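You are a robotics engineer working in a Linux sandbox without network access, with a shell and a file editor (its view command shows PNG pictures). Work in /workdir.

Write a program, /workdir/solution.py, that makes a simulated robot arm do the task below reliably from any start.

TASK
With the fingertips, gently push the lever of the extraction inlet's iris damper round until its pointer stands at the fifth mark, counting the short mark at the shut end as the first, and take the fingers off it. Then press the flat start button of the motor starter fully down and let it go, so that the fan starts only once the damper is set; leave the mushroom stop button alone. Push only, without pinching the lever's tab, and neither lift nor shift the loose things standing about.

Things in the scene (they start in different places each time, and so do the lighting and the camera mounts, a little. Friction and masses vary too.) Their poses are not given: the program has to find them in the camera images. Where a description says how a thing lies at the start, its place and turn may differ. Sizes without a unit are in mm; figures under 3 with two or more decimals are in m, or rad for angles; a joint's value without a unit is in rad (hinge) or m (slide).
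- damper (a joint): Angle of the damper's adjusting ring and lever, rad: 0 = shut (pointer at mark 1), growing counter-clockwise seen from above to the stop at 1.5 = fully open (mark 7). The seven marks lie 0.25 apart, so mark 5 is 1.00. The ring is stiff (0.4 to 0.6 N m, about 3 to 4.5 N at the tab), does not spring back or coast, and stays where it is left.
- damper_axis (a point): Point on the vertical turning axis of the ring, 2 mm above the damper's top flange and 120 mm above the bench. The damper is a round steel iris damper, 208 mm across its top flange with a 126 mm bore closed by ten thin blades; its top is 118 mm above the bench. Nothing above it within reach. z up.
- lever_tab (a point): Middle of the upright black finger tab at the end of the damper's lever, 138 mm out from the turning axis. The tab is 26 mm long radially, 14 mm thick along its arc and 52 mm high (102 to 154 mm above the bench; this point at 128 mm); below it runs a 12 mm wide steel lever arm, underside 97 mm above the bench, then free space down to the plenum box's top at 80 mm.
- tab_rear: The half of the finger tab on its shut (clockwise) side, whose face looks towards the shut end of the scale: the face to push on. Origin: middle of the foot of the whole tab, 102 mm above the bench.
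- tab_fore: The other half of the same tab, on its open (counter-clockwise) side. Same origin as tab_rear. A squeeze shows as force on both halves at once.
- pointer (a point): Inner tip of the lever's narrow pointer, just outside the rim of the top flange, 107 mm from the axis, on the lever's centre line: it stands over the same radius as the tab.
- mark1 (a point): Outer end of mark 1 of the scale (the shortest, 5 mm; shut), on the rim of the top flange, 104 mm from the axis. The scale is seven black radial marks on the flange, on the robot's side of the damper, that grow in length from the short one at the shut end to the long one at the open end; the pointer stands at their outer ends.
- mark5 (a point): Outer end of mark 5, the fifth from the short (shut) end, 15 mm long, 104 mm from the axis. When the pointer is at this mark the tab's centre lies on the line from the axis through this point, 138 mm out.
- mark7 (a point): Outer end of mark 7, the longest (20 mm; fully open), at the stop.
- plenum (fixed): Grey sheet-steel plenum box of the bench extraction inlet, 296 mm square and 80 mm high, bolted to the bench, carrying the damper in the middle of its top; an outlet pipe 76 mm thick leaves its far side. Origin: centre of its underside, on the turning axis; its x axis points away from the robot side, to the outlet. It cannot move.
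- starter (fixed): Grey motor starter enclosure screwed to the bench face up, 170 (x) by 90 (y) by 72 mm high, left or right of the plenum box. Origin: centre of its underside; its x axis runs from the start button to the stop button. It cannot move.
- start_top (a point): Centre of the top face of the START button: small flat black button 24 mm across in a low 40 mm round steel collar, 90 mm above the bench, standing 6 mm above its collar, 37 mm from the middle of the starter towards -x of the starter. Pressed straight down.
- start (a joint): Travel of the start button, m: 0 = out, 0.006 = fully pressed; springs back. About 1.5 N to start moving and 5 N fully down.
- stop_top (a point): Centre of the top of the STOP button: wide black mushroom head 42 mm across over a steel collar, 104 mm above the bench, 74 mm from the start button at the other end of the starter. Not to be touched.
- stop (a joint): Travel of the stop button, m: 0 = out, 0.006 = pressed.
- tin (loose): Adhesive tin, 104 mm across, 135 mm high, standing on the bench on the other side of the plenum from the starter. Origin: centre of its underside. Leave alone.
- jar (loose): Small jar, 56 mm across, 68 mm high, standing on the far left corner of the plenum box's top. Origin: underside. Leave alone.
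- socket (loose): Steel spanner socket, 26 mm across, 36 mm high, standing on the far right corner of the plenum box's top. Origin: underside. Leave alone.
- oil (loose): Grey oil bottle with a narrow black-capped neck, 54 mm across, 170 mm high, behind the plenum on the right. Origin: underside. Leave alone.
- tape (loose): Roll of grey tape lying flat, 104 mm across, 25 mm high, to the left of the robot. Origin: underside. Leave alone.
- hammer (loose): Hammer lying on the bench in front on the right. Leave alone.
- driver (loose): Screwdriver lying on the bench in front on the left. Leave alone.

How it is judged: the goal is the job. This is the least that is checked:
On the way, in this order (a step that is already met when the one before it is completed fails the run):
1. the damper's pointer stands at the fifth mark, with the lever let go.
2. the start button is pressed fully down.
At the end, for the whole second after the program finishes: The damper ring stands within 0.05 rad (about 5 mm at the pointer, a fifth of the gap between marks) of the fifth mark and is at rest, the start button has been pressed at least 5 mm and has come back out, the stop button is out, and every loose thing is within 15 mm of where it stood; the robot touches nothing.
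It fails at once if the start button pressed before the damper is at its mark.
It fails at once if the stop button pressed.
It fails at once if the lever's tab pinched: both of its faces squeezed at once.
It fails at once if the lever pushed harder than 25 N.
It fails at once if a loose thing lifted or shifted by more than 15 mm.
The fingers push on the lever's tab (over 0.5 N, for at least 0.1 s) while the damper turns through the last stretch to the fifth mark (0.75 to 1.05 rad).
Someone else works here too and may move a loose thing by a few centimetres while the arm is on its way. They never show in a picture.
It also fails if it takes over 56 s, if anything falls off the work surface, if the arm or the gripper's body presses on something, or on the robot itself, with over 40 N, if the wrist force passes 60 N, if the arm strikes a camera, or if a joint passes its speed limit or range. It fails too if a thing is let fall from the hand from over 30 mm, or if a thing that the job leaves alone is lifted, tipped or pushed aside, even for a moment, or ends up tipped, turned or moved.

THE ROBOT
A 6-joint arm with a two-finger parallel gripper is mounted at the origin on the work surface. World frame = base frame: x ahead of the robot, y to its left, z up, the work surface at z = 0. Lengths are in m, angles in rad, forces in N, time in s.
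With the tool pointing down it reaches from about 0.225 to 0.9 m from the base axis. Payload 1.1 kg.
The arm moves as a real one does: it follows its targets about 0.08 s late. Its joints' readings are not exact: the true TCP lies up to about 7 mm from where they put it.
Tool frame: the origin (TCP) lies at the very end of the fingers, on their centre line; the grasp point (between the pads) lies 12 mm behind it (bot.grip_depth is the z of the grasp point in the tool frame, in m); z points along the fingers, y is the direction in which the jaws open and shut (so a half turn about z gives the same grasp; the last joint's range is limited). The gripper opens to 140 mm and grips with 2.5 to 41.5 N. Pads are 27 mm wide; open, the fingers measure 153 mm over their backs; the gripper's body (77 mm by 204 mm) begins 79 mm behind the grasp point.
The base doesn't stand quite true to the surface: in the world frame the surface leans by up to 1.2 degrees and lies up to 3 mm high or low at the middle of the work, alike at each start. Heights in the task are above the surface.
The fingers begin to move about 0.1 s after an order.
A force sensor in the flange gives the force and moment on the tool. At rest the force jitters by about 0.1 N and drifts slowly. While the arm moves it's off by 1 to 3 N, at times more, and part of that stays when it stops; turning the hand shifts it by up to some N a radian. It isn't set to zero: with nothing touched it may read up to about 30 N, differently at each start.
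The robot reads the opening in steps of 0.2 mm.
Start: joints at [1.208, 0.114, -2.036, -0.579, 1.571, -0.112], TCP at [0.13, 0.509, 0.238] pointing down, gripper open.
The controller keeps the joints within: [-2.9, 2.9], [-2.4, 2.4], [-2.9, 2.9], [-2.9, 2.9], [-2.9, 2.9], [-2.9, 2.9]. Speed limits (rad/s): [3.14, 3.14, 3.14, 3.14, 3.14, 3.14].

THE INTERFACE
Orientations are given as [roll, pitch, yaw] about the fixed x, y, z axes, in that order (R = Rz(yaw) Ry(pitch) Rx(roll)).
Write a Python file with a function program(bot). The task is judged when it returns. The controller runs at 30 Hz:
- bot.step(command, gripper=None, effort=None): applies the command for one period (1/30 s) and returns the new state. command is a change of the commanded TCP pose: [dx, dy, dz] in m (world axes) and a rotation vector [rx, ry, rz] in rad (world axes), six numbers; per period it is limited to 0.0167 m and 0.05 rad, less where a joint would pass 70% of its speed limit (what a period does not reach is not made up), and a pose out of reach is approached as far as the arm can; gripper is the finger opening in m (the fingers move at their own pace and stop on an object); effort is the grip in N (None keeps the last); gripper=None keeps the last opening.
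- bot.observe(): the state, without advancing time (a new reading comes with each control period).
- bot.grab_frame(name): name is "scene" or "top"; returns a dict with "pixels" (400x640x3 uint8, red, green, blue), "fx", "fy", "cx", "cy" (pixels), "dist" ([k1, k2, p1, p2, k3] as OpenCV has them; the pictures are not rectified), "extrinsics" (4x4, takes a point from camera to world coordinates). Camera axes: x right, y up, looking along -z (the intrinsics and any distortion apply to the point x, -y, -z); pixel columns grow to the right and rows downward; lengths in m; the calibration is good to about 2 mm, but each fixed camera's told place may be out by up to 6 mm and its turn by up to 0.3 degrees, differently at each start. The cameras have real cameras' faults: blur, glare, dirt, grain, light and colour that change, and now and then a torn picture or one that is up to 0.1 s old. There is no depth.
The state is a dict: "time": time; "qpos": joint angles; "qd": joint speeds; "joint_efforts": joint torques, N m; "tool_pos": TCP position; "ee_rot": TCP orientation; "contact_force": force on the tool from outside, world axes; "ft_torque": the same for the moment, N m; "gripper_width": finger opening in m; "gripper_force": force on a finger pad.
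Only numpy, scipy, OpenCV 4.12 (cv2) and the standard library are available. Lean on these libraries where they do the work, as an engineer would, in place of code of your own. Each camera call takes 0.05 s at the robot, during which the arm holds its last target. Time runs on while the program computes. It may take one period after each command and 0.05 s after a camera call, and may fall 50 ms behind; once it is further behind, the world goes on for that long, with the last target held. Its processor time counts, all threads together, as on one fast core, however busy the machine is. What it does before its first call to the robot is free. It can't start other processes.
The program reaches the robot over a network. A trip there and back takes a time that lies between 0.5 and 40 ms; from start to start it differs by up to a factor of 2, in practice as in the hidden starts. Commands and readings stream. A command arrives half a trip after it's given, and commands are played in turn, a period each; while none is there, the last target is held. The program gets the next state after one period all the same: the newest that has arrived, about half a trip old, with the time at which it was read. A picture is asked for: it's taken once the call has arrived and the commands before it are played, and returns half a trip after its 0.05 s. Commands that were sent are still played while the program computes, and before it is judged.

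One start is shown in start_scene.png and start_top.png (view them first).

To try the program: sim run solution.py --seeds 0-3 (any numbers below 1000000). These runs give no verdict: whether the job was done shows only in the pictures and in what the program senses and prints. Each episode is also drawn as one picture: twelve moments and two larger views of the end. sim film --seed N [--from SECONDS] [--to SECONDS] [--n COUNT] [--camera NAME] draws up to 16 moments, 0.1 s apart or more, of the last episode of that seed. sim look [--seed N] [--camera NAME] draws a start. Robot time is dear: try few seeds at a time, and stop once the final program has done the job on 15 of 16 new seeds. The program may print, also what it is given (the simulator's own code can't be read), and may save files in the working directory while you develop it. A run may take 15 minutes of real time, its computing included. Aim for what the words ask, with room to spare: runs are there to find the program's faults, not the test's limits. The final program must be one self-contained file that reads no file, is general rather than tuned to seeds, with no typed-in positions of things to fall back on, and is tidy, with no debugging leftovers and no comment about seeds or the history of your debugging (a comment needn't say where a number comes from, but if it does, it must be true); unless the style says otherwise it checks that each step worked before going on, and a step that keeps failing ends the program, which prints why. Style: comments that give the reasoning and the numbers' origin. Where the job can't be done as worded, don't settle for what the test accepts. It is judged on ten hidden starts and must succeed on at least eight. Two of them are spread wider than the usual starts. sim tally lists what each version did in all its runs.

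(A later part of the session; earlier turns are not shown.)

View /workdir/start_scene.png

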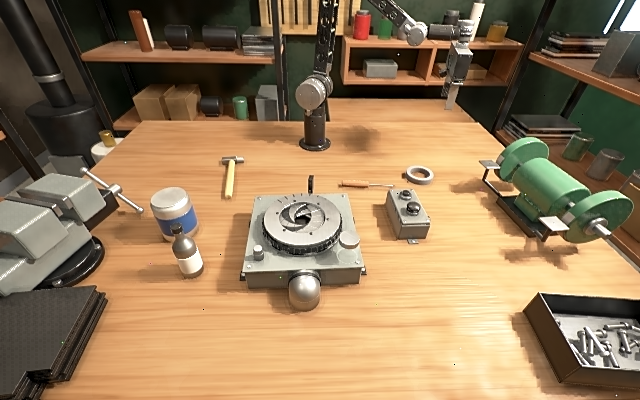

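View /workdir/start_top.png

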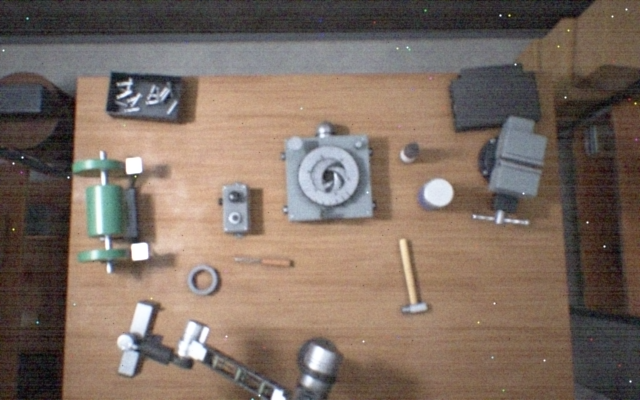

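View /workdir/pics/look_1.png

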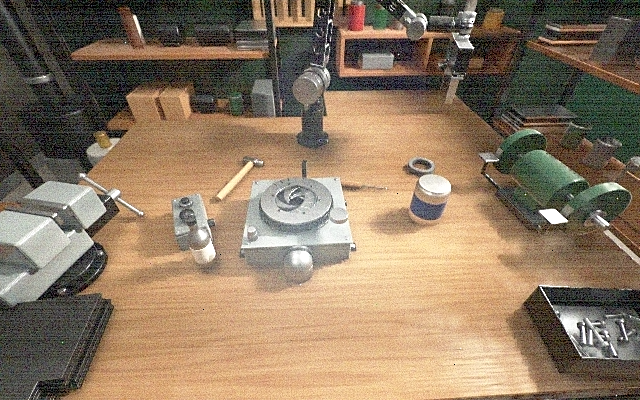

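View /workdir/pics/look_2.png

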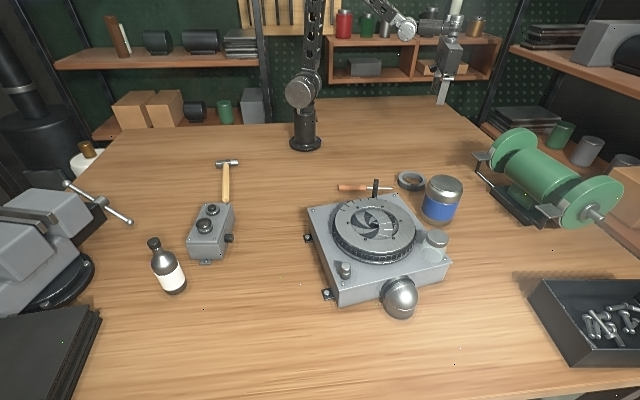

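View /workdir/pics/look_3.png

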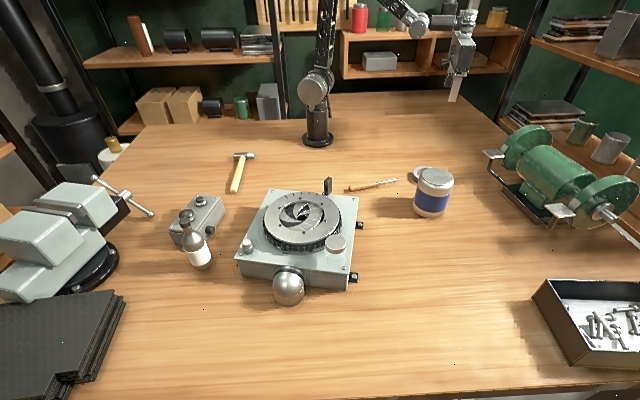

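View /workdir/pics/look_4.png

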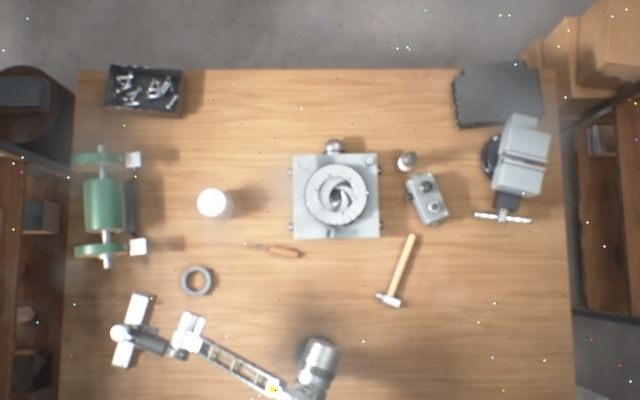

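```bash
cd /workdir; mkdir -p data dev; cat > dev/collect.py <<'E'
import numpy as np, pickle, os, time
def program(bot):
    out={'scene':[], 'top':[]}
    s=bot.observe()
    for i in range(10):
        for c in out:
            out[c].append(bot.grab_frame(c))
    out['state']=bot.observe()
    n=len([f for f in os.listdir('/workdir/data') if f.startswith('c')])
    pickle.dump(out,open(f'/workdir/data/c{n}.pkl','wb'))
    np.set_printoptions(precision=4,suppress=True)
    print(n,out['state']['time'])
    if n<2:
        print(s,[a for a in dir(bot) if not a.startswith('_')])
        for c in('scene','top'): print({k:v for k,v in out[c][0].items() if k!='pixels'})
E
time sim run dev/collect.py --seeds 0-7; ls data
```

```text
seed 0: ran (2.52 s)
  peaks (forces smoothed over 0.04 s; joint_speed as a share of its limit): {'wrist_N': 0.01, 'joint_speed': 0.0}
  printed:
    3 1.2167
seed 1: ran (2.44 s)
  peaks (forces smoothed over 0.04 s; joint_speed as a share of its limit): {'wrist_N': 0.01, 'joint_speed': 0.0}
  printed:
    1 1.1417
    {'time': 0.0, 'qpos': array([ 1.208 ,  0.1145, -2.037 , -0.5778,  1.5708, -0.112 ]), 'qd': array([-0.0001,  0.0002, -0.0009,  0.0003,  0.001 ,  0.0005]), 'joint_efforts': array([  0.2165, -12.7439,  10.2589,  -2.1518,   0.0224,   0.009 ]), 'tool_pos': array([0.13  , 0.5078, 0.2374]), 'ee_rot': array([-3.1413,  0.0029,  1.32  ]), 'contact_force': array([ 1.3558, -9.9984, -4.3597]), 'ft_torque': array([-0.0982,  0.0409, -0.1013]), 'gripper_force': 0.0, 'gripper_width': 0.13975} ['MotionError', 'grab_frame', 'grip_depth', 'observe', 'step']
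    {'fx': 290.55555555555554, 'fy': 290.55555555555554, 'cx': 319.77777777777777, 'cy': 199.77777777777777, 'dist': array([0., 0., 0., 0., 0.]), 'extrinsics': array([[ 0.0998, -0.635 ,  0.766 ,  1.2054],
           [ 0.995 ,  0.0571, -0.0823, -0.0608],
           [ 0.0085,  0.7704,  0.6375,  0.6488],
           [ 0.    ,  0.    ,  0.    ,  1.    ]])}
    {'fx': 537.22, 'fy': 537.22, 'cx': 319.5, 'cy': 199.5, 'dist': array([0., 0., 0., 0., 0.]), 'extrinsics': array([[-0.0203,  0.9883, -0.151 ,  0.253 ],
           [-0.9998, -0.0208, -0.0017,  0.0034],
           [-0.0048,  0.1509,  0.9885,  1.9551],
           [ 0.    ,  0.    ,  0.    ,  1.    ]])}
seed 2: ran (2.55 s)
  peaks (forces smoothed over 0.04 s; joint_speed as a share of its limit): {'wrist_N': 0.01, 'joint_speed': 0.0}
  printed:
    0 1.2417
    {'time': 0.0, 'qpos': array([ 1.208 ,  0.1145, -2.037 , -0.5778,  1.5708, -0.112 ]), 'qd': array([-0.0002, -0.0003,  0.0002,  0.0006,  0.0006, -0.0007]), 'joint_efforts': array([  0.2144, -12.7522,  10.2539,  -2.1534,   0.0129,  -0.0065]), 'tool_pos': array([0.13  , 0.5078, 0.2374]), 'ee_rot': array([-3.1413,  0.0029,  1.32  ]), 'contact_force': array([ -0.418 ,  -3.4984, -14.576 ]), 'ft_torque': array([ 0.1075,  0.2077, -0.0509]), 'gripper_force': 0.0, 'gripper_width': 0.13975} ['MotionError', 'grab_frame', 'grip_depth', 'observe', 'step']
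    {'fx': 290.55555555555554, 'fy': 290.55555555555554, 'cx': 319.77777777777777, 'cy': 199.77777777777777, 'dist': array([0., 0., 0., 0., 0.]), 'extrinsics': array([[ 0.0468, -0.6519,  0.7568,  1.2205],
           [ 0.9988,  0.0436, -0.0242, -0.0296],
           [-0.0172,  0.757 ,  0.6532,  0.6707],
           [ 0.    ,  0.    ,  0.    ,  1.    ]])}
    {'fx': 537.22, 'fy': 537.22, 'cx': 319.5, 'cy': 199.5, 'dist': array([0., 0., 0., 0., 0.]), 'extrinsics': array([[ 0.0118,  0.9886, -0.1501,  0.2641],
           [-0.9998,  0.0142,  0.015 ,  0.0199],
           [ 0.017 ,  0.1499,  0.9886,  1.9622],
           [ 0.    ,  0.    ,  0.    ,  1.    ]])}
seed 3: ran (2.5 s)
  peaks (forces smoothed over 0.04 s; joint_speed as a share of its limit): {'wrist_N': 0.01, 'joint_speed': 0.0}
  printed:
    2 1.2
seed 4: ran (2.53 s)
  peaks (forces smoothed over 0.04 s; joint_speed as a share of its limit): {'wrist_N': 0.01, 'joint_speed': 0.0}
  printed:
    5 1.225
seed 5: ran (2.5 s)
  peaks (forces smoothed over 0.04 s; joint_speed as a share of its limit): {'wrist_N': 0.01, 'joint_speed': 0.0}
  printed:
    7 1.2
seed 6: ran (2.49 s)
  peaks (forces smoothed over 0.04 s; joint_speed as a share of its limit): {'wrist_N': 0.01, 'joint_speed': 0.0}
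  printed:
    4 1.1917
seed 7: ran (2.46 s)
  peaks (forces smoothed over 0.04 s; joint_speed as a share of its limit): {'wrist_N': 0.01, 'joint_speed': 0.0}
  printed:
    6 1.1583
8 run
c0.pkl
c1.pkl
c2.pkl
c3.pkl
c4.pkl
c5.pkl
c6.pkl
c7.pkl

real	0m26.467s
user	0m0.021s
sys	0m0.008s
```

```bash
cd /workdir; cd data; for p in 3:0 1:1 0:2 2:3 5:4 7:5 4:6 6:7; do mv c${p%:*}.pkl s${p#*:}.pkl; done; cd ..
cat > dev/view.py <<'E'
import pickle,numpy as np,cv2
def load(i): return pickle.load(open(f'/workdir/data/s{i}.pkl','rb'))
def proj(f,P):
    E=f['extrinsics'];c=(np.asarray(P)-E[:3,3])@E[:3,:3]
    return np.stack([f['cx']+f['fx']*c[...,0]/-c[...,2],f['cy']-f['fy']*c[...,1]/-c[...,2]],-1)
def avg(d,c): return np.median(np.stack([f['pixels'] for f in d[c]]),0).astype(np.float32)
if __name__=='__main__':
  for c,(x0,x1,y0,y1) in dict(scene=(140,490,140,330),top=(170,490,100,274)).items():
    for k in range(2):
        t=[]
        for i in range(4*k,4*k+4):
            d=load(i);im=avg(d,c)[y0:y1,x0:x1]
            print(d[c][0]['dist'],d[c][0]['fx'],d[c][0]['extrinsics'][:3,3], np.ptp([f['extrinsics'] for f in d[c]],axis=0).max())
            t.append(cv2.resize(im,(980,532),interpolation=cv2.INTER_CUBIC))
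        cv2.imwrite(f'pics/{c}{k}.png',np.vstack([np.hstack(t[:2]),np.hstack(t[2:])])[...,::-1].clip(0,255).astype(np.uint8))
E
python3 dev/view.py
```

View /workdir/pics/scene0.png

View /workdir/pics/scene1.png

View /workdir/pics/top0.png

View /workdir/pics/top1.png

```text
[0. 0. 0. 0. 0.] 290.55555555555554 [ 1.20159715 -0.03711678  0.68559745] 0.0
[0. 0. 0. 0. 0.] 290.55555555555554 [ 1.20538451 -0.0607695   0.64882578] 0.0
[0. 0. 0. 0. 0.] 290.55555555555554 [ 1.22054552 -0.0295657   0.67074875] 0.0
[0. 0. 0. 0. 0.] 290.55555555555554 [ 1.22033313 -0.0463945   0.67293368] 0.0
[0. 0. 0. 0. 0.] 290.55555555555554 [ 1.21700102 -0.02140338  0.67297034] 0.0
[0. 0. 0. 0. 0.] 290.55555555555554 [ 1.20823705 -0.05003399  0.67307736] 0.0
[0. 0. 0. 0. 0.] 290.55555555555554 [ 1.20365118 -0.04464221  0.67863583] 0.0
[0. 0. 0. 0. 0.] 290.55555555555554 [ 1.1945276  -0.05255005  0.64759251] 0.0
[0. 0. 0. 0. 0.] 537.22 [ 0.27168936 -0.00682814  1.93371848] 0.0
[0. 0. 0. 0. 0.] 537.22 [0.2529513  0.00341547 1.95513966] 0.0
[0. 0. 0. 0. 0.] 537.22 [0.26410713 0.01988666 1.96220498] 0.0
[0. 0. 0. 0. 0.] 537.22 [0.27820749 0.00388845 1.9611099 ] 0.0
[0. 0. 0. 0. 0.] 537.22 [ 0.25548212 -0.00891238  1.95624432] 0.0
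[0. 0. 0. 0. 0.] 537.22 [0.26488235 0.01466475 1.94509053] 0.0
[0. 0. 0. 0. 0.] 537.22 [ 0.29171609 -0.01128795  1.94784461] 0.0
[0. 0. 0. 0. 0.] 537.22 [ 0.25232105 -0.00543147  1.93788236] 0.0
```

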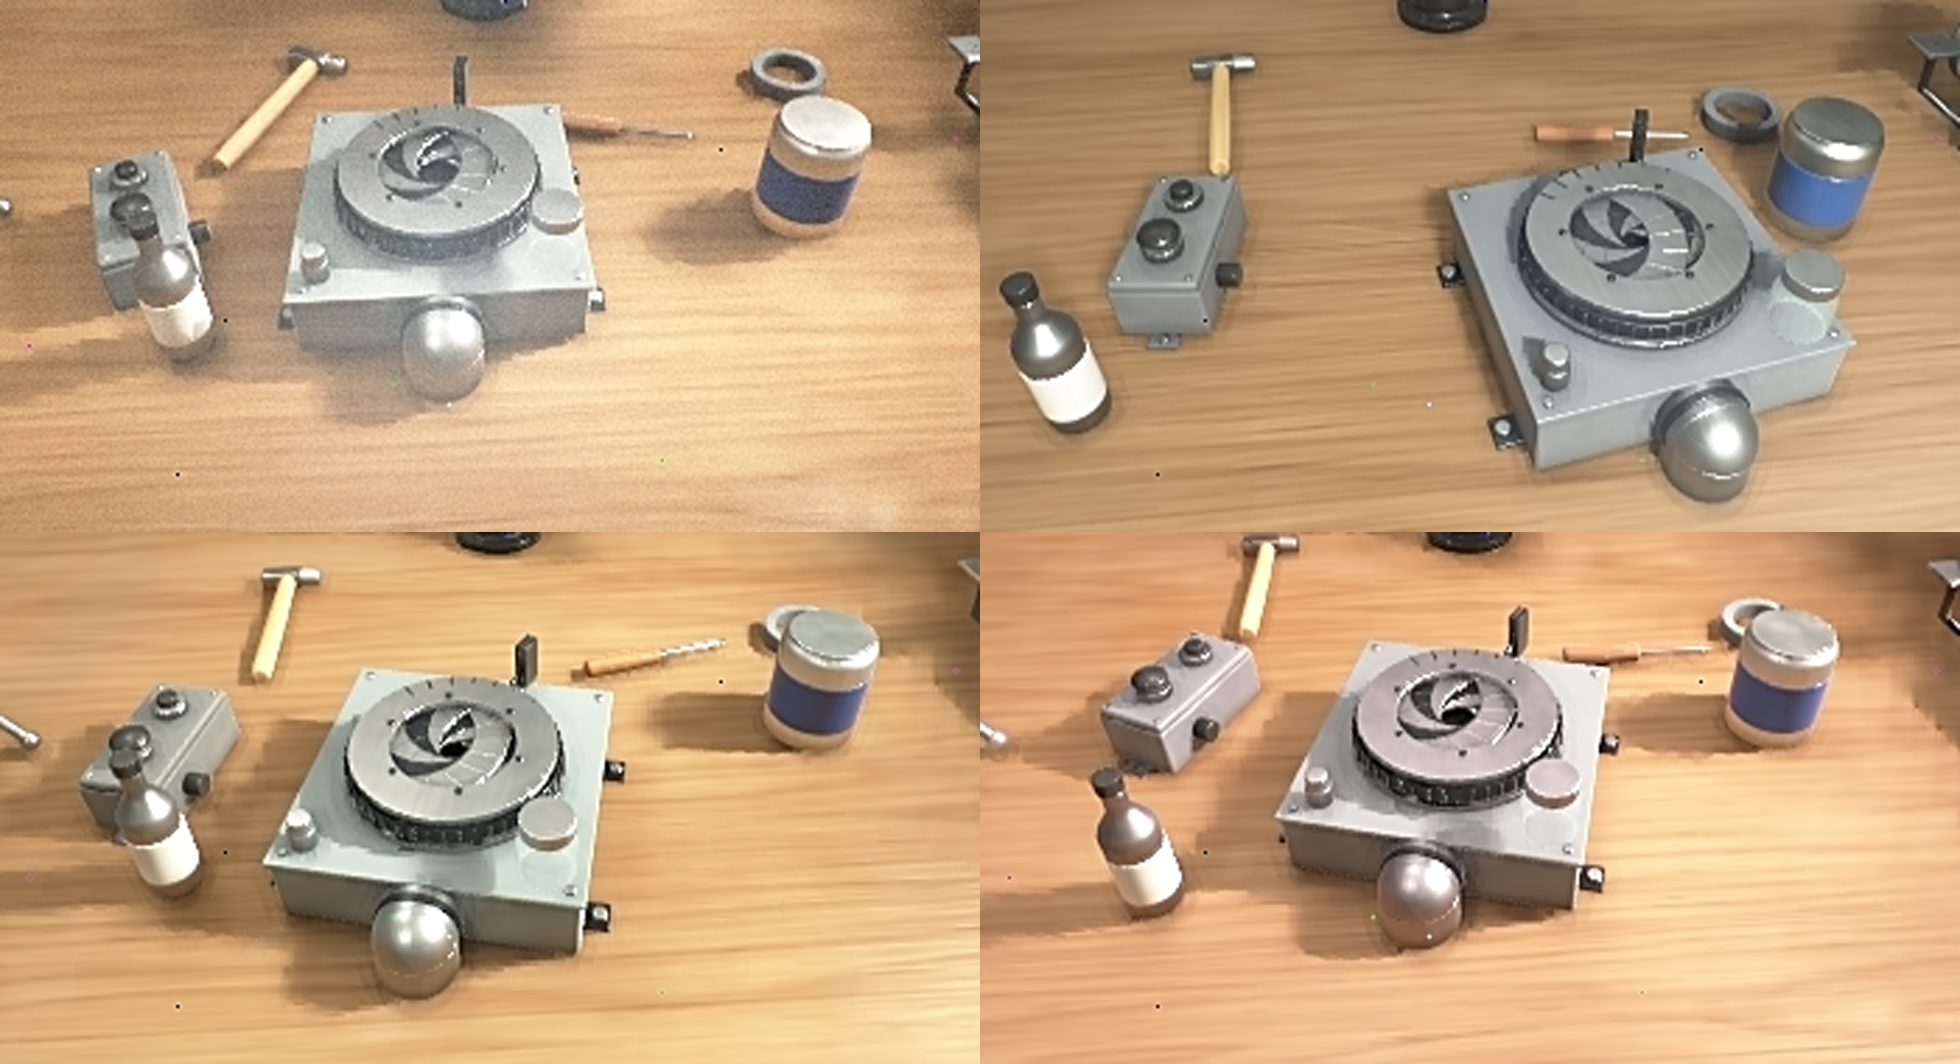

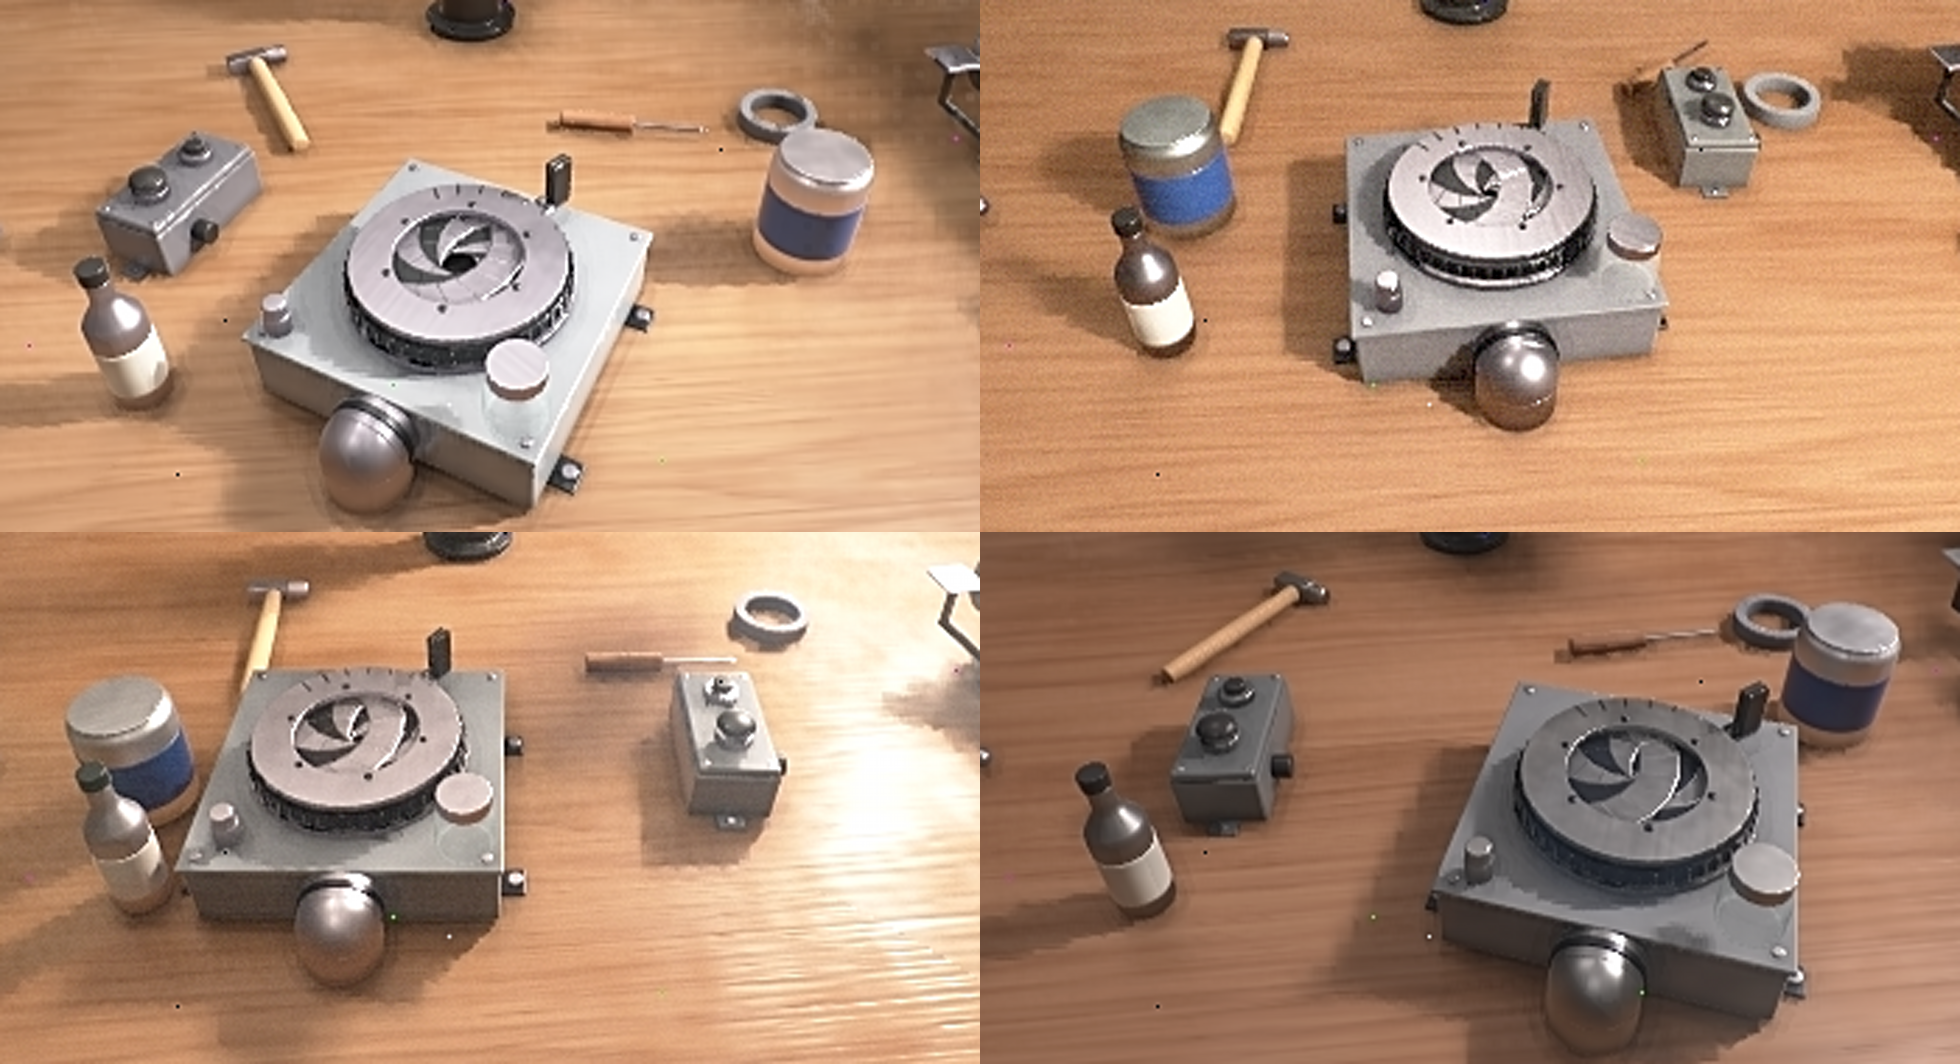

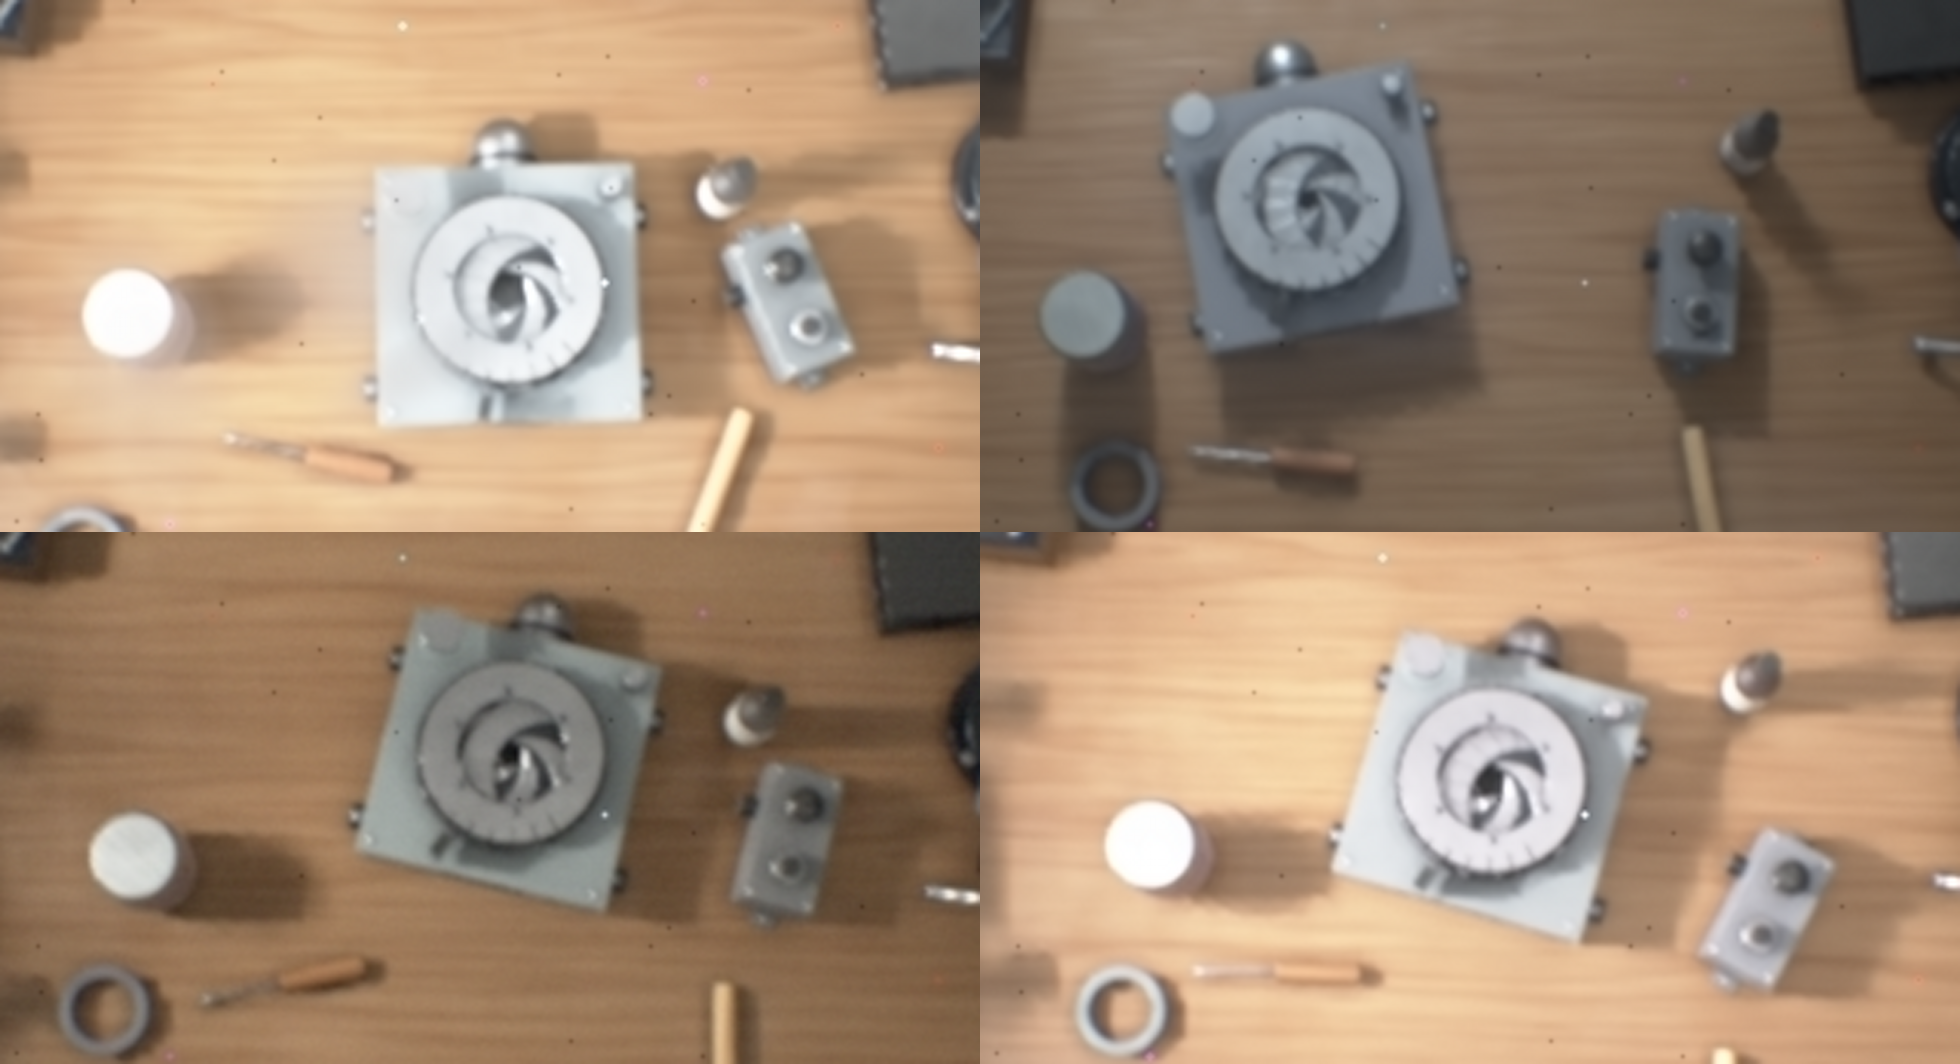

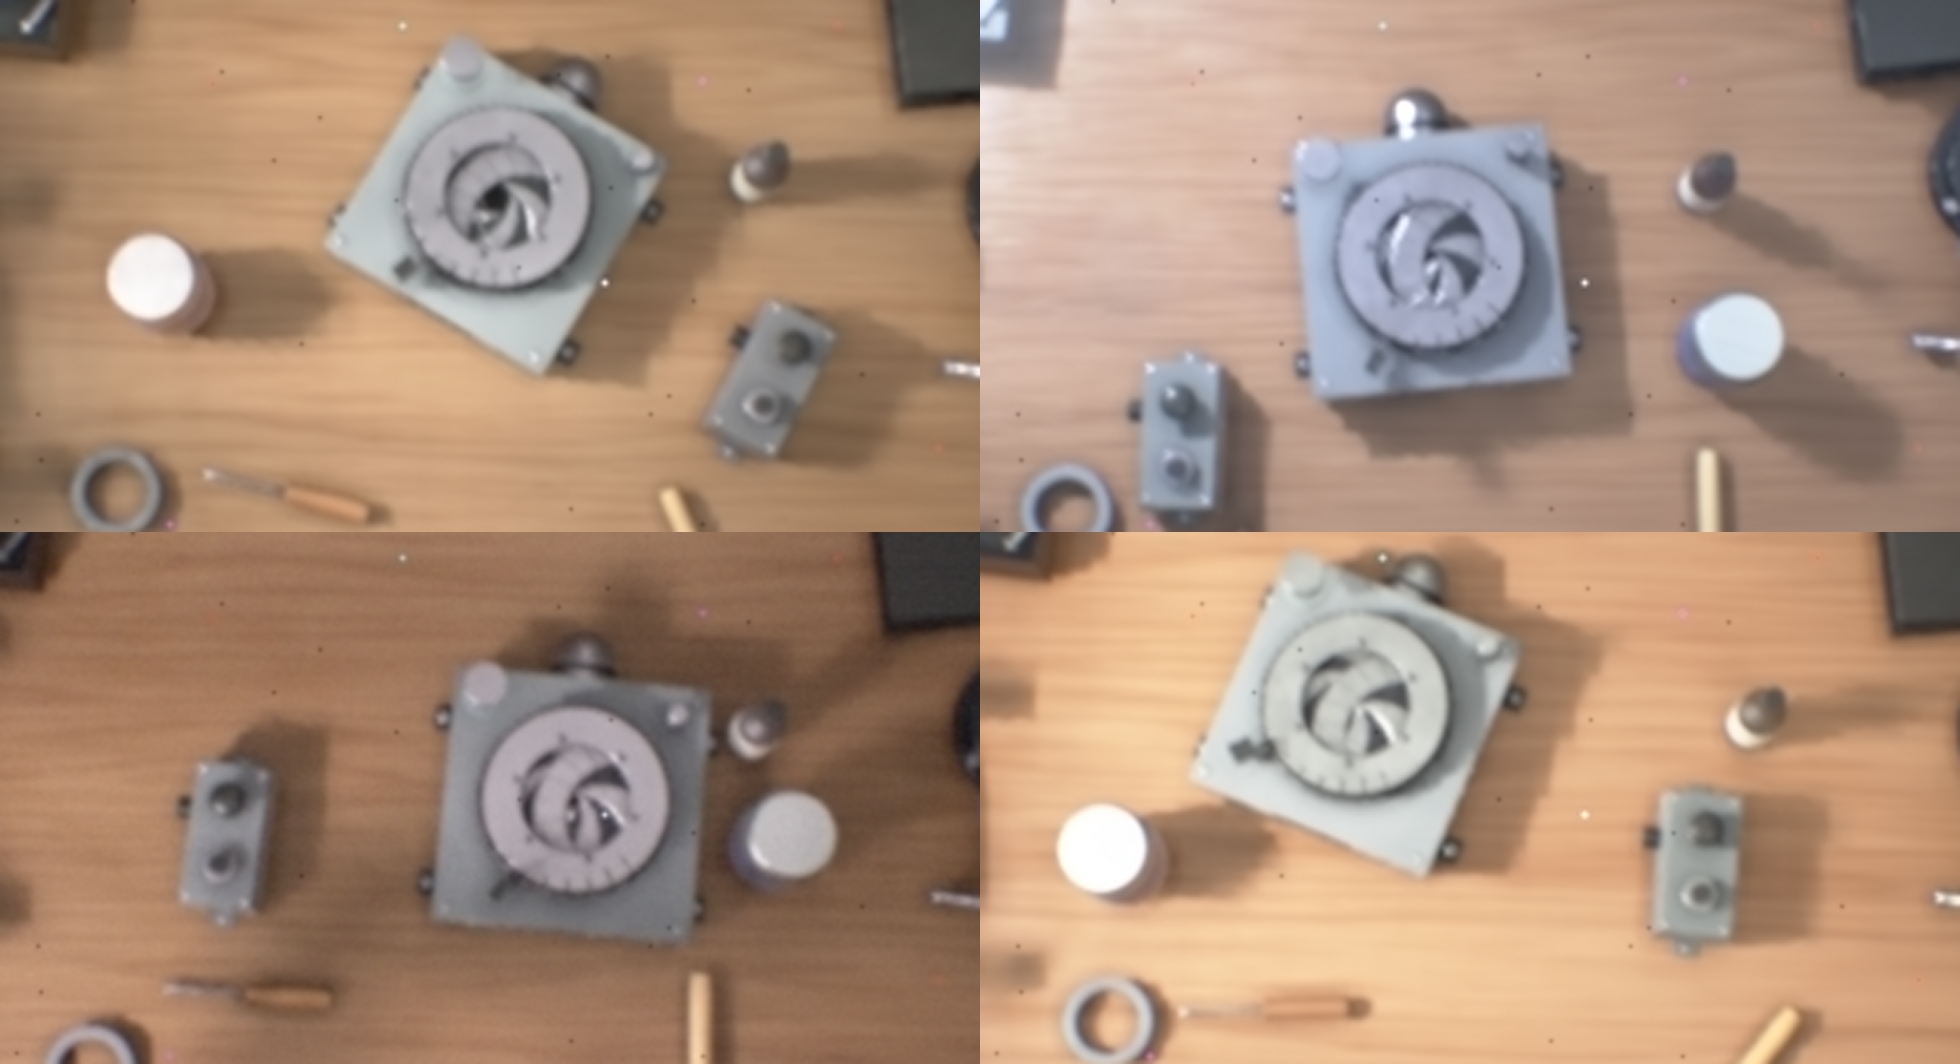

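```bash
cd /workdir; cat > dev/v1.py <<'E'
import sys;sys.path.insert(0,'/workdir/dev')
from view import *
import time
def ortho(f,im,c,z,half,res):
    xs=np.arange(-half[0],half[0]+1e-9,res)+c[0]; ys=np.arange(-half[1],half[1]+1e-9,res)+c[1]
    X,Y=np.meshgrid(xs,ys,indexing='ij')
    uv=proj(f,np.stack([X,Y,0*X+z],-1)).astype(np.float32)
    return cv2.remap(im,uv[...,0],uv[...,1],cv2.INTER_CUBIC,borderMode=cv2.BORDER_REPLICATE),xs,ys
def grey(im): return (im[...,2]-im[...,0])/(im.sum(-1)+30)
def findbox(f,im,z,size,yaws,band=0.02,res=0.005):
    g,xs,ys=ortho(f,grey(im),(0.55,0),z,(0.55,0.7),res)
    n=int((np.hypot(*size)/2+band)/res)+1
    a=np.arange(-n,n+1)*res;X,Y=np.meshgrid(a,a,indexing='ij')
    best=[]
    for t in yaws:
        u=X*np.cos(t)+Y*np.sin(t);v=-X*np.sin(t)+Y*np.cos(t)
        d=np.maximum(abs(u)-size[0]/2,abs(v)-size[1]/2)
        ins=(d<0)*(d>-2*band)*1.;out=(d>0)*(d<band)*1.
        T=(ins/ins.sum()-out/out.sum()).astype(np.float32)
        r=cv2.filter2D(g,-1,T)
        best.append(r)
    best=np.array(best);res_=[]
    for k in range(3):
        t,i,j=np.unravel_index(best.argmax(),best.shape)
        res_.append((xs[i],ys[j],yaws[t],best[t,i,j]))
        best[:,max(i-20,0):i+20,max(j-20,0):j+20]=-1
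    return res_
if __name__=='__main__':
  np.set_printoptions(precision=3,suppress=True)
  A=[];B=[]
  for i in range(8):
    d=load(i);T=avg(d,'top');S=avg(d,'scene');ft=d['top'][0];fs=d['scene'][0]
    t=time.time()
    p=findbox(ft,T,.08,(.296,.296),np.radians(np.arange(-45,45,3)))
    s=findbox(ft,T,.06,(.17,.09),np.radians(np.arange(-90,90,6)))
    print(i,np.array(p[:2]).ravel(),np.array(s).ravel(),time.time()-t)
    A.append(ortho(fs,S,p[0],.118,(.2,.2),.00085)[0]);B.append(np.hstack([ortho(f,I,s[0],.09,(.12,.06),.0005)[0] for f,I in((fs,S),(ft,T))]))
  for n,L in(('A',A),('B',B)): cv2.imwrite(f'pics/{n}.png',np.vstack([np.hstack(L[:4]),np.hstack(L[4:])])[...,::-1].clip(0,255).astype(np.uint8))
E
python3 dev/v1.py
```

View /workdir/pics/A.png

View /workdir/pics/B.png

```text
0 [ 0.56  -0.065  0.     0.096  0.61  -0.655 -0.105  0.055] [ 0.555 -0.385  0.419  0.103  0.51  -0.7   -1.571  0.083  0.955  0.545
  0.     0.078] 0.303302526473999
1 [0.66  0.155 0.157 0.084 0.    0.535 0.    0.059] [ 0.56  -0.295  0.     0.113  0.515  0.7    0.     0.109  0.5   -0.7
 -1.571  0.09 ] 0.20620465278625488
2 [ 0.645 -0.065 -0.209  0.121  0.62  -0.65  -0.105  0.062] [ 0.555 -0.395 -0.314  0.109  0.    -0.015  0.     0.1    0.92   0.58
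 -1.571  0.096] 0.21346282958984375
3 [ 0.59  -0.045 -0.262  0.101  0.615 -0.64  -0.157  0.052] [ 0.455 -0.365 -0.419  0.106  0.915  0.575 -1.571  0.09   0.525  0.675
  0.     0.088] 0.2344498634338379
4 [ 0.67  -0.03  -0.524  0.112  0.605 -0.655 -0.105  0.054] [ 0.47  -0.345 -0.524  0.109  0.91   0.58  -1.571  0.086  0.5   -0.7
 -1.571  0.08 ] 0.25785088539123535
5 [0.585 0.005 0.105 0.098 0.01  0.52  0.    0.056] [ 0.395  0.29   0.     0.101  0.085  0.435 -0.314  0.078  0.    -0.015
  0.     0.077] 0.2646191120147705
6 [ 0.59  -0.14  -0.105  0.116  0.02   0.52  -0.157  0.06 ] [ 0.555  0.255  0.     0.127  0.905  0.575 -1.571  0.097  0.695  0.7
 -1.571  0.096] 0.2828061580657959
7 [ 0.69   0.115 -0.367  0.11   0.62  -0.65  -0.105  0.059] [ 0.525 -0.28   0.     0.123  0.915  0.58  -1.571  0.095  0.    -0.02
  0.     0.089] 0.27747130393981934
```

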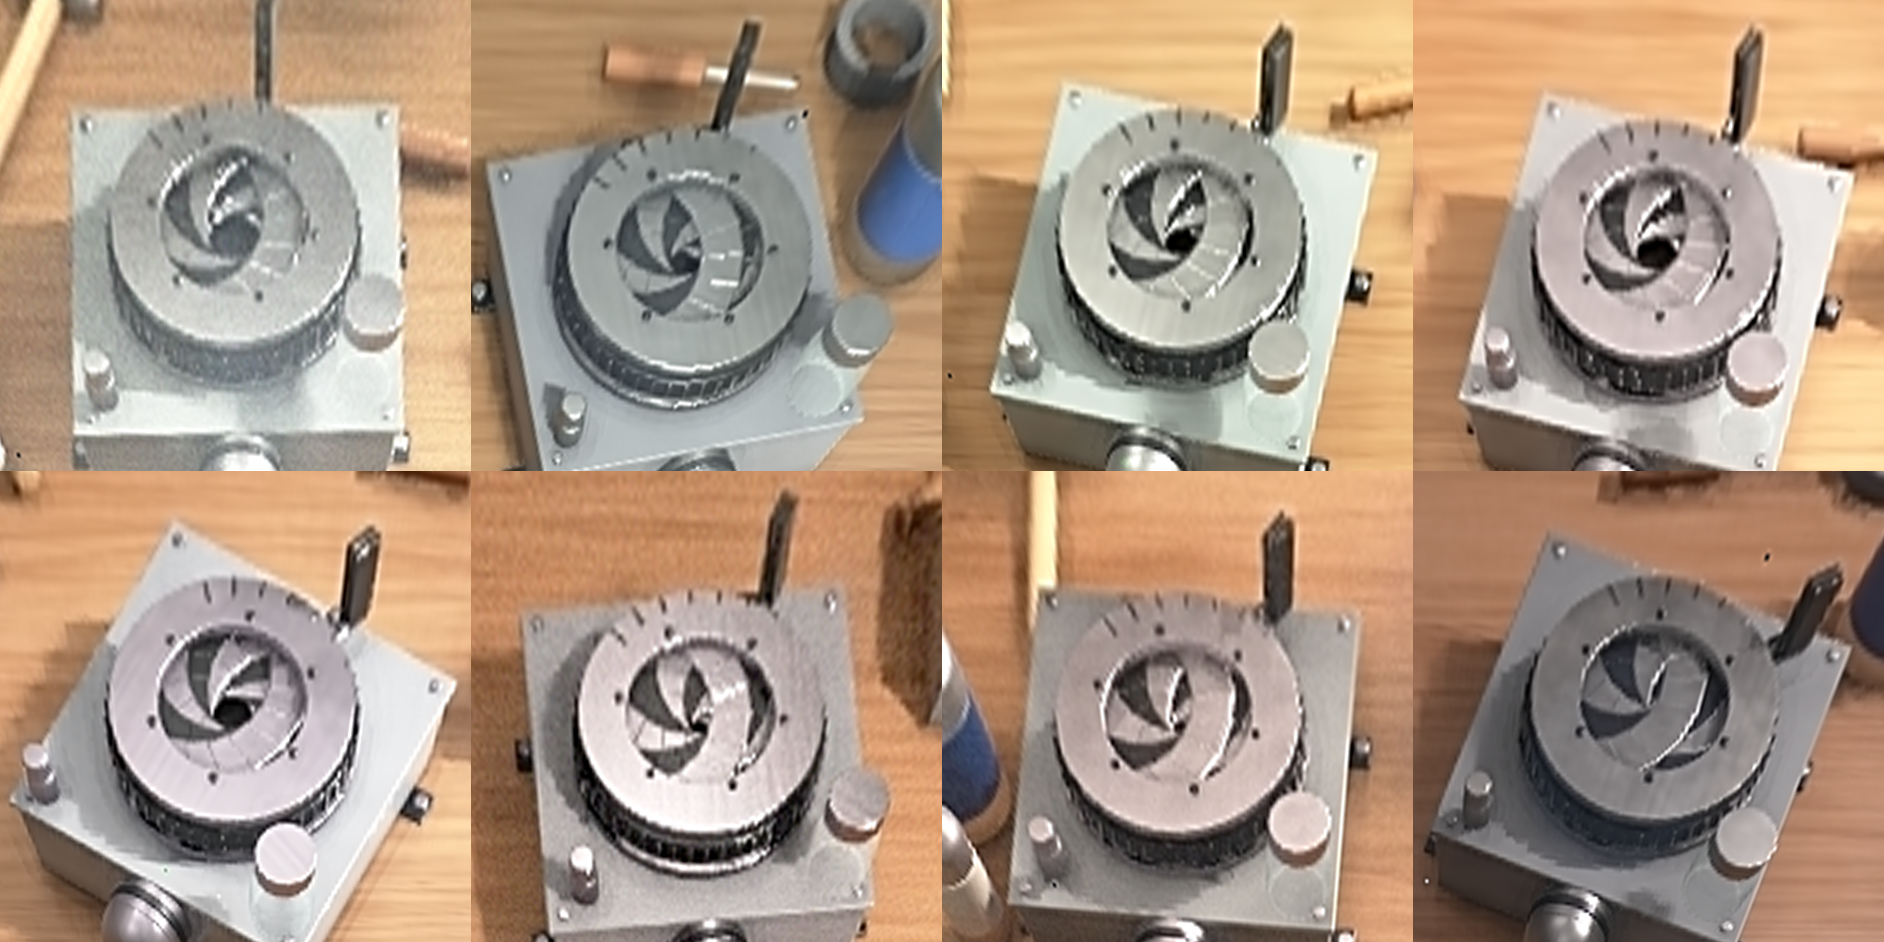

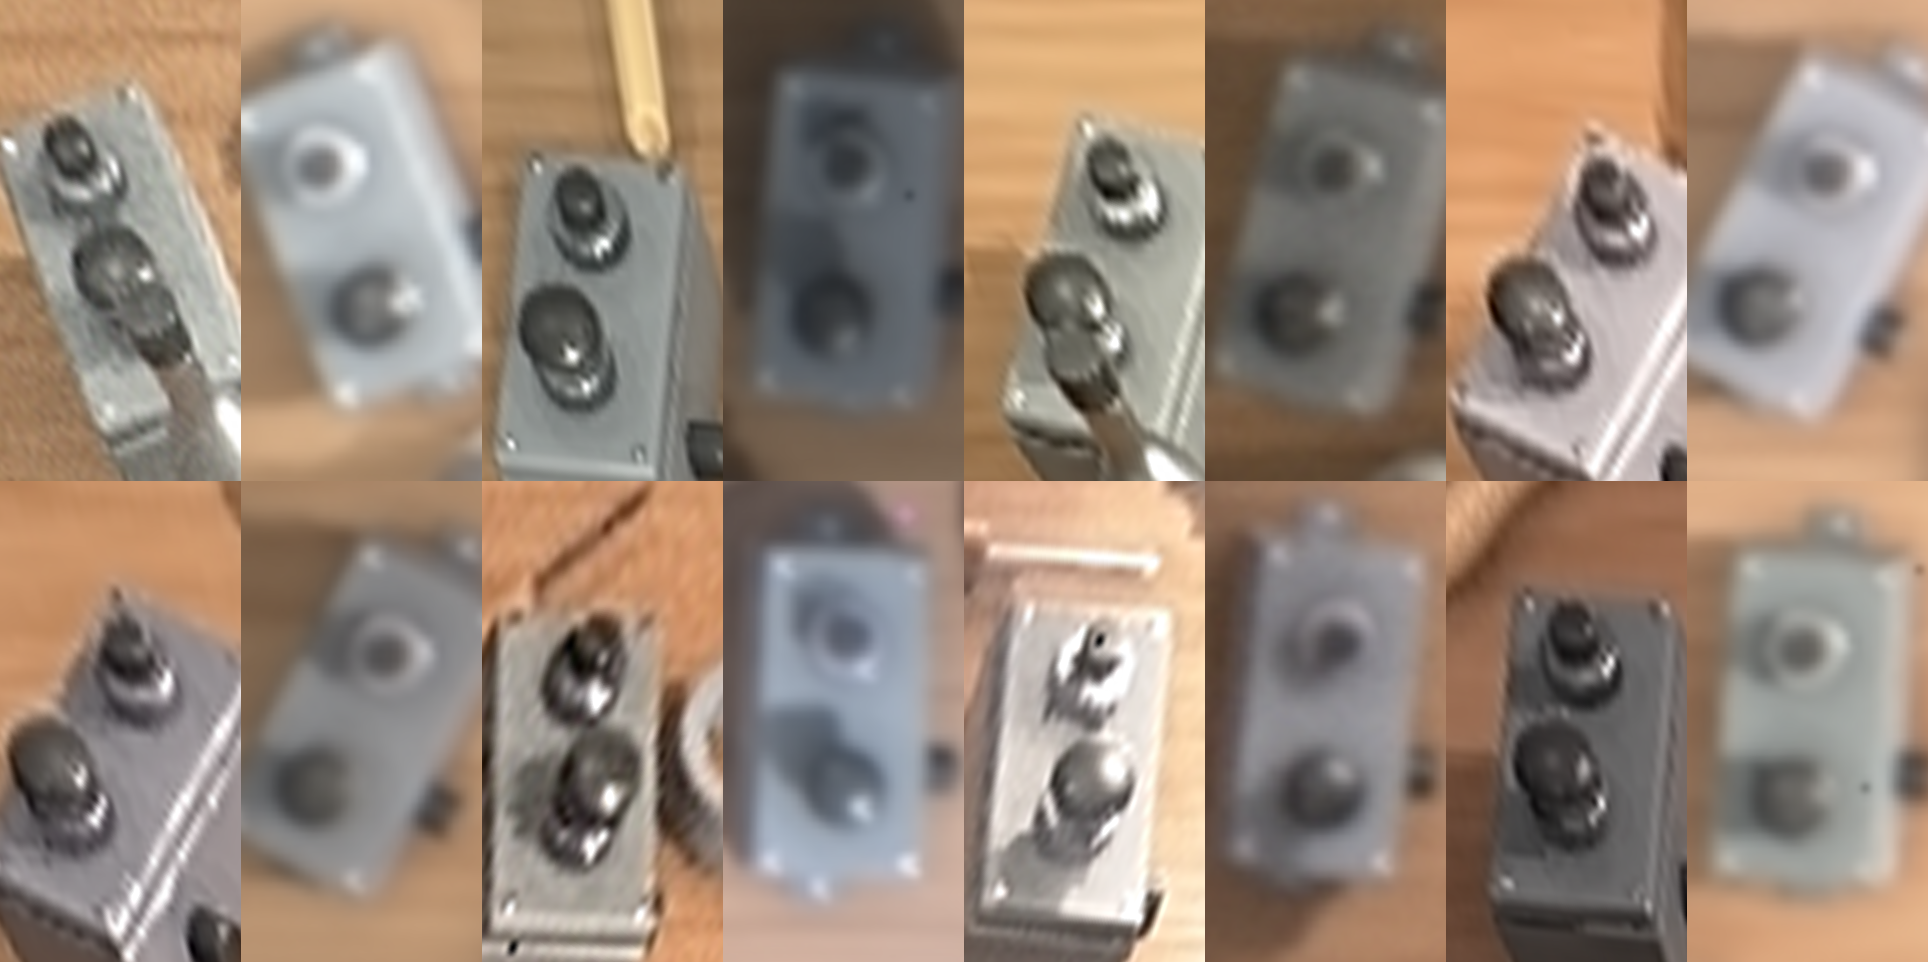

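```bash
cd /workdir; cat > dev/look.py <<'E'
import numpy as np, pickle
from scipy.spatial.transform import Rotation as R
def program(bot):
    log=[];shots=[]
    def go(p,yaw,T):
        s=bot.observe();d=np.r_[np.array(p)-s['tool_pos'],(R.from_euler('xyz',[np.pi,0,yaw])*R.from_euler('xyz',s['ee_rot']).inv()).as_rotvec()]
        n=int(T*30);u=np.linspace(0,1,n+1);u=u**3*(10-15*u+6*u*u)
        for k in np.diff(u): log.append(bot.step(d*k,gripper=0.,effort=20))
        for k in range(10): log.append(bot.step(np.zeros(6)))
        s=bot.observe();print(np.round(s['tool_pos']-p,4),np.round(s['ee_rot'],3),np.round(s['contact_force'],2),s['gripper_width'],s['gripper_force'])
        shots.append((s,[bot.grab_frame('scene') for i in range(3)],[bot.grab_frame('top') for i in range(3)]))
    go([.45,.15,.22],0,2.2)
    go([.82,0,.35],0,2)
    go([.82,0,.35],1.57,2)
    go([.5,-.3,.14],0,2.2)
    pickle.dump((log,shots),open('/workdir/data/look.pkl','wb'))
E
sim run dev/look.py --seeds 1
cat > dev/v2.py <<'E'
import sys;sys.path.insert(0,'/workdir/dev')
from view import *
log,shots=pickle.load(open('data/look.pkl','rb'))
L=[]
for s,fs,ft in shots:
    im=np.median([f['pixels'] for f in fs],0).astype(np.uint8);u,v=proj(fs[0],s['tool_pos']);h=int(.1*290/np.linalg.norm(s['tool_pos']-fs[0]['extrinsics'][:3,3]))*1.0
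    k=240/h;M=np.array([[k,0,240-k*u],[0,k,560-k*v]]);o=cv2.warpAffine(im,M,(480,720),flags=cv2.INTER_CUBIC);cv2.circle(o,(240,560),3,(255,0,0),-1);L.append(o)
cv2.imwrite('pics/A.png',np.hstack(L)[...,::-1])
E
python3 dev/v2.py
```

View /workdir/pics/A.png

```text
seed 1: ran (12.42 s)
  peaks (forces smoothed over 0.04 s; joint_speed as a share of its limit): {'wrist_N': 0.57, 'joint_speed': 0.47}
  printed:
    [0.0001 0.0009 0.0012] [ 3.141e+00 -3.000e-03  0.000e+00] [-5.49 -8.75 -4.88] 0.0005 0.0
    [ 0.0002 -0.0008 -0.0003] [ 3.142e+00  0.000e+00 -1.000e-03] [-4.91 -9.12 -3.9 ] 0.0005 0.0
    [0.     0.0007 0.0002] [ 3.141 -0.     1.571] [ 2.24 -8.82 -4.35] 0.0005 0.0
    [0.0004 0.0002 0.0001] [ 3.141e+00 -0.000e+00  1.000e-03] [-4.16 -8.98 -3.91] 0.0005 0.0
seed 1 drawn, picture: /workdir/pics/film_9_1.png
1 run
```

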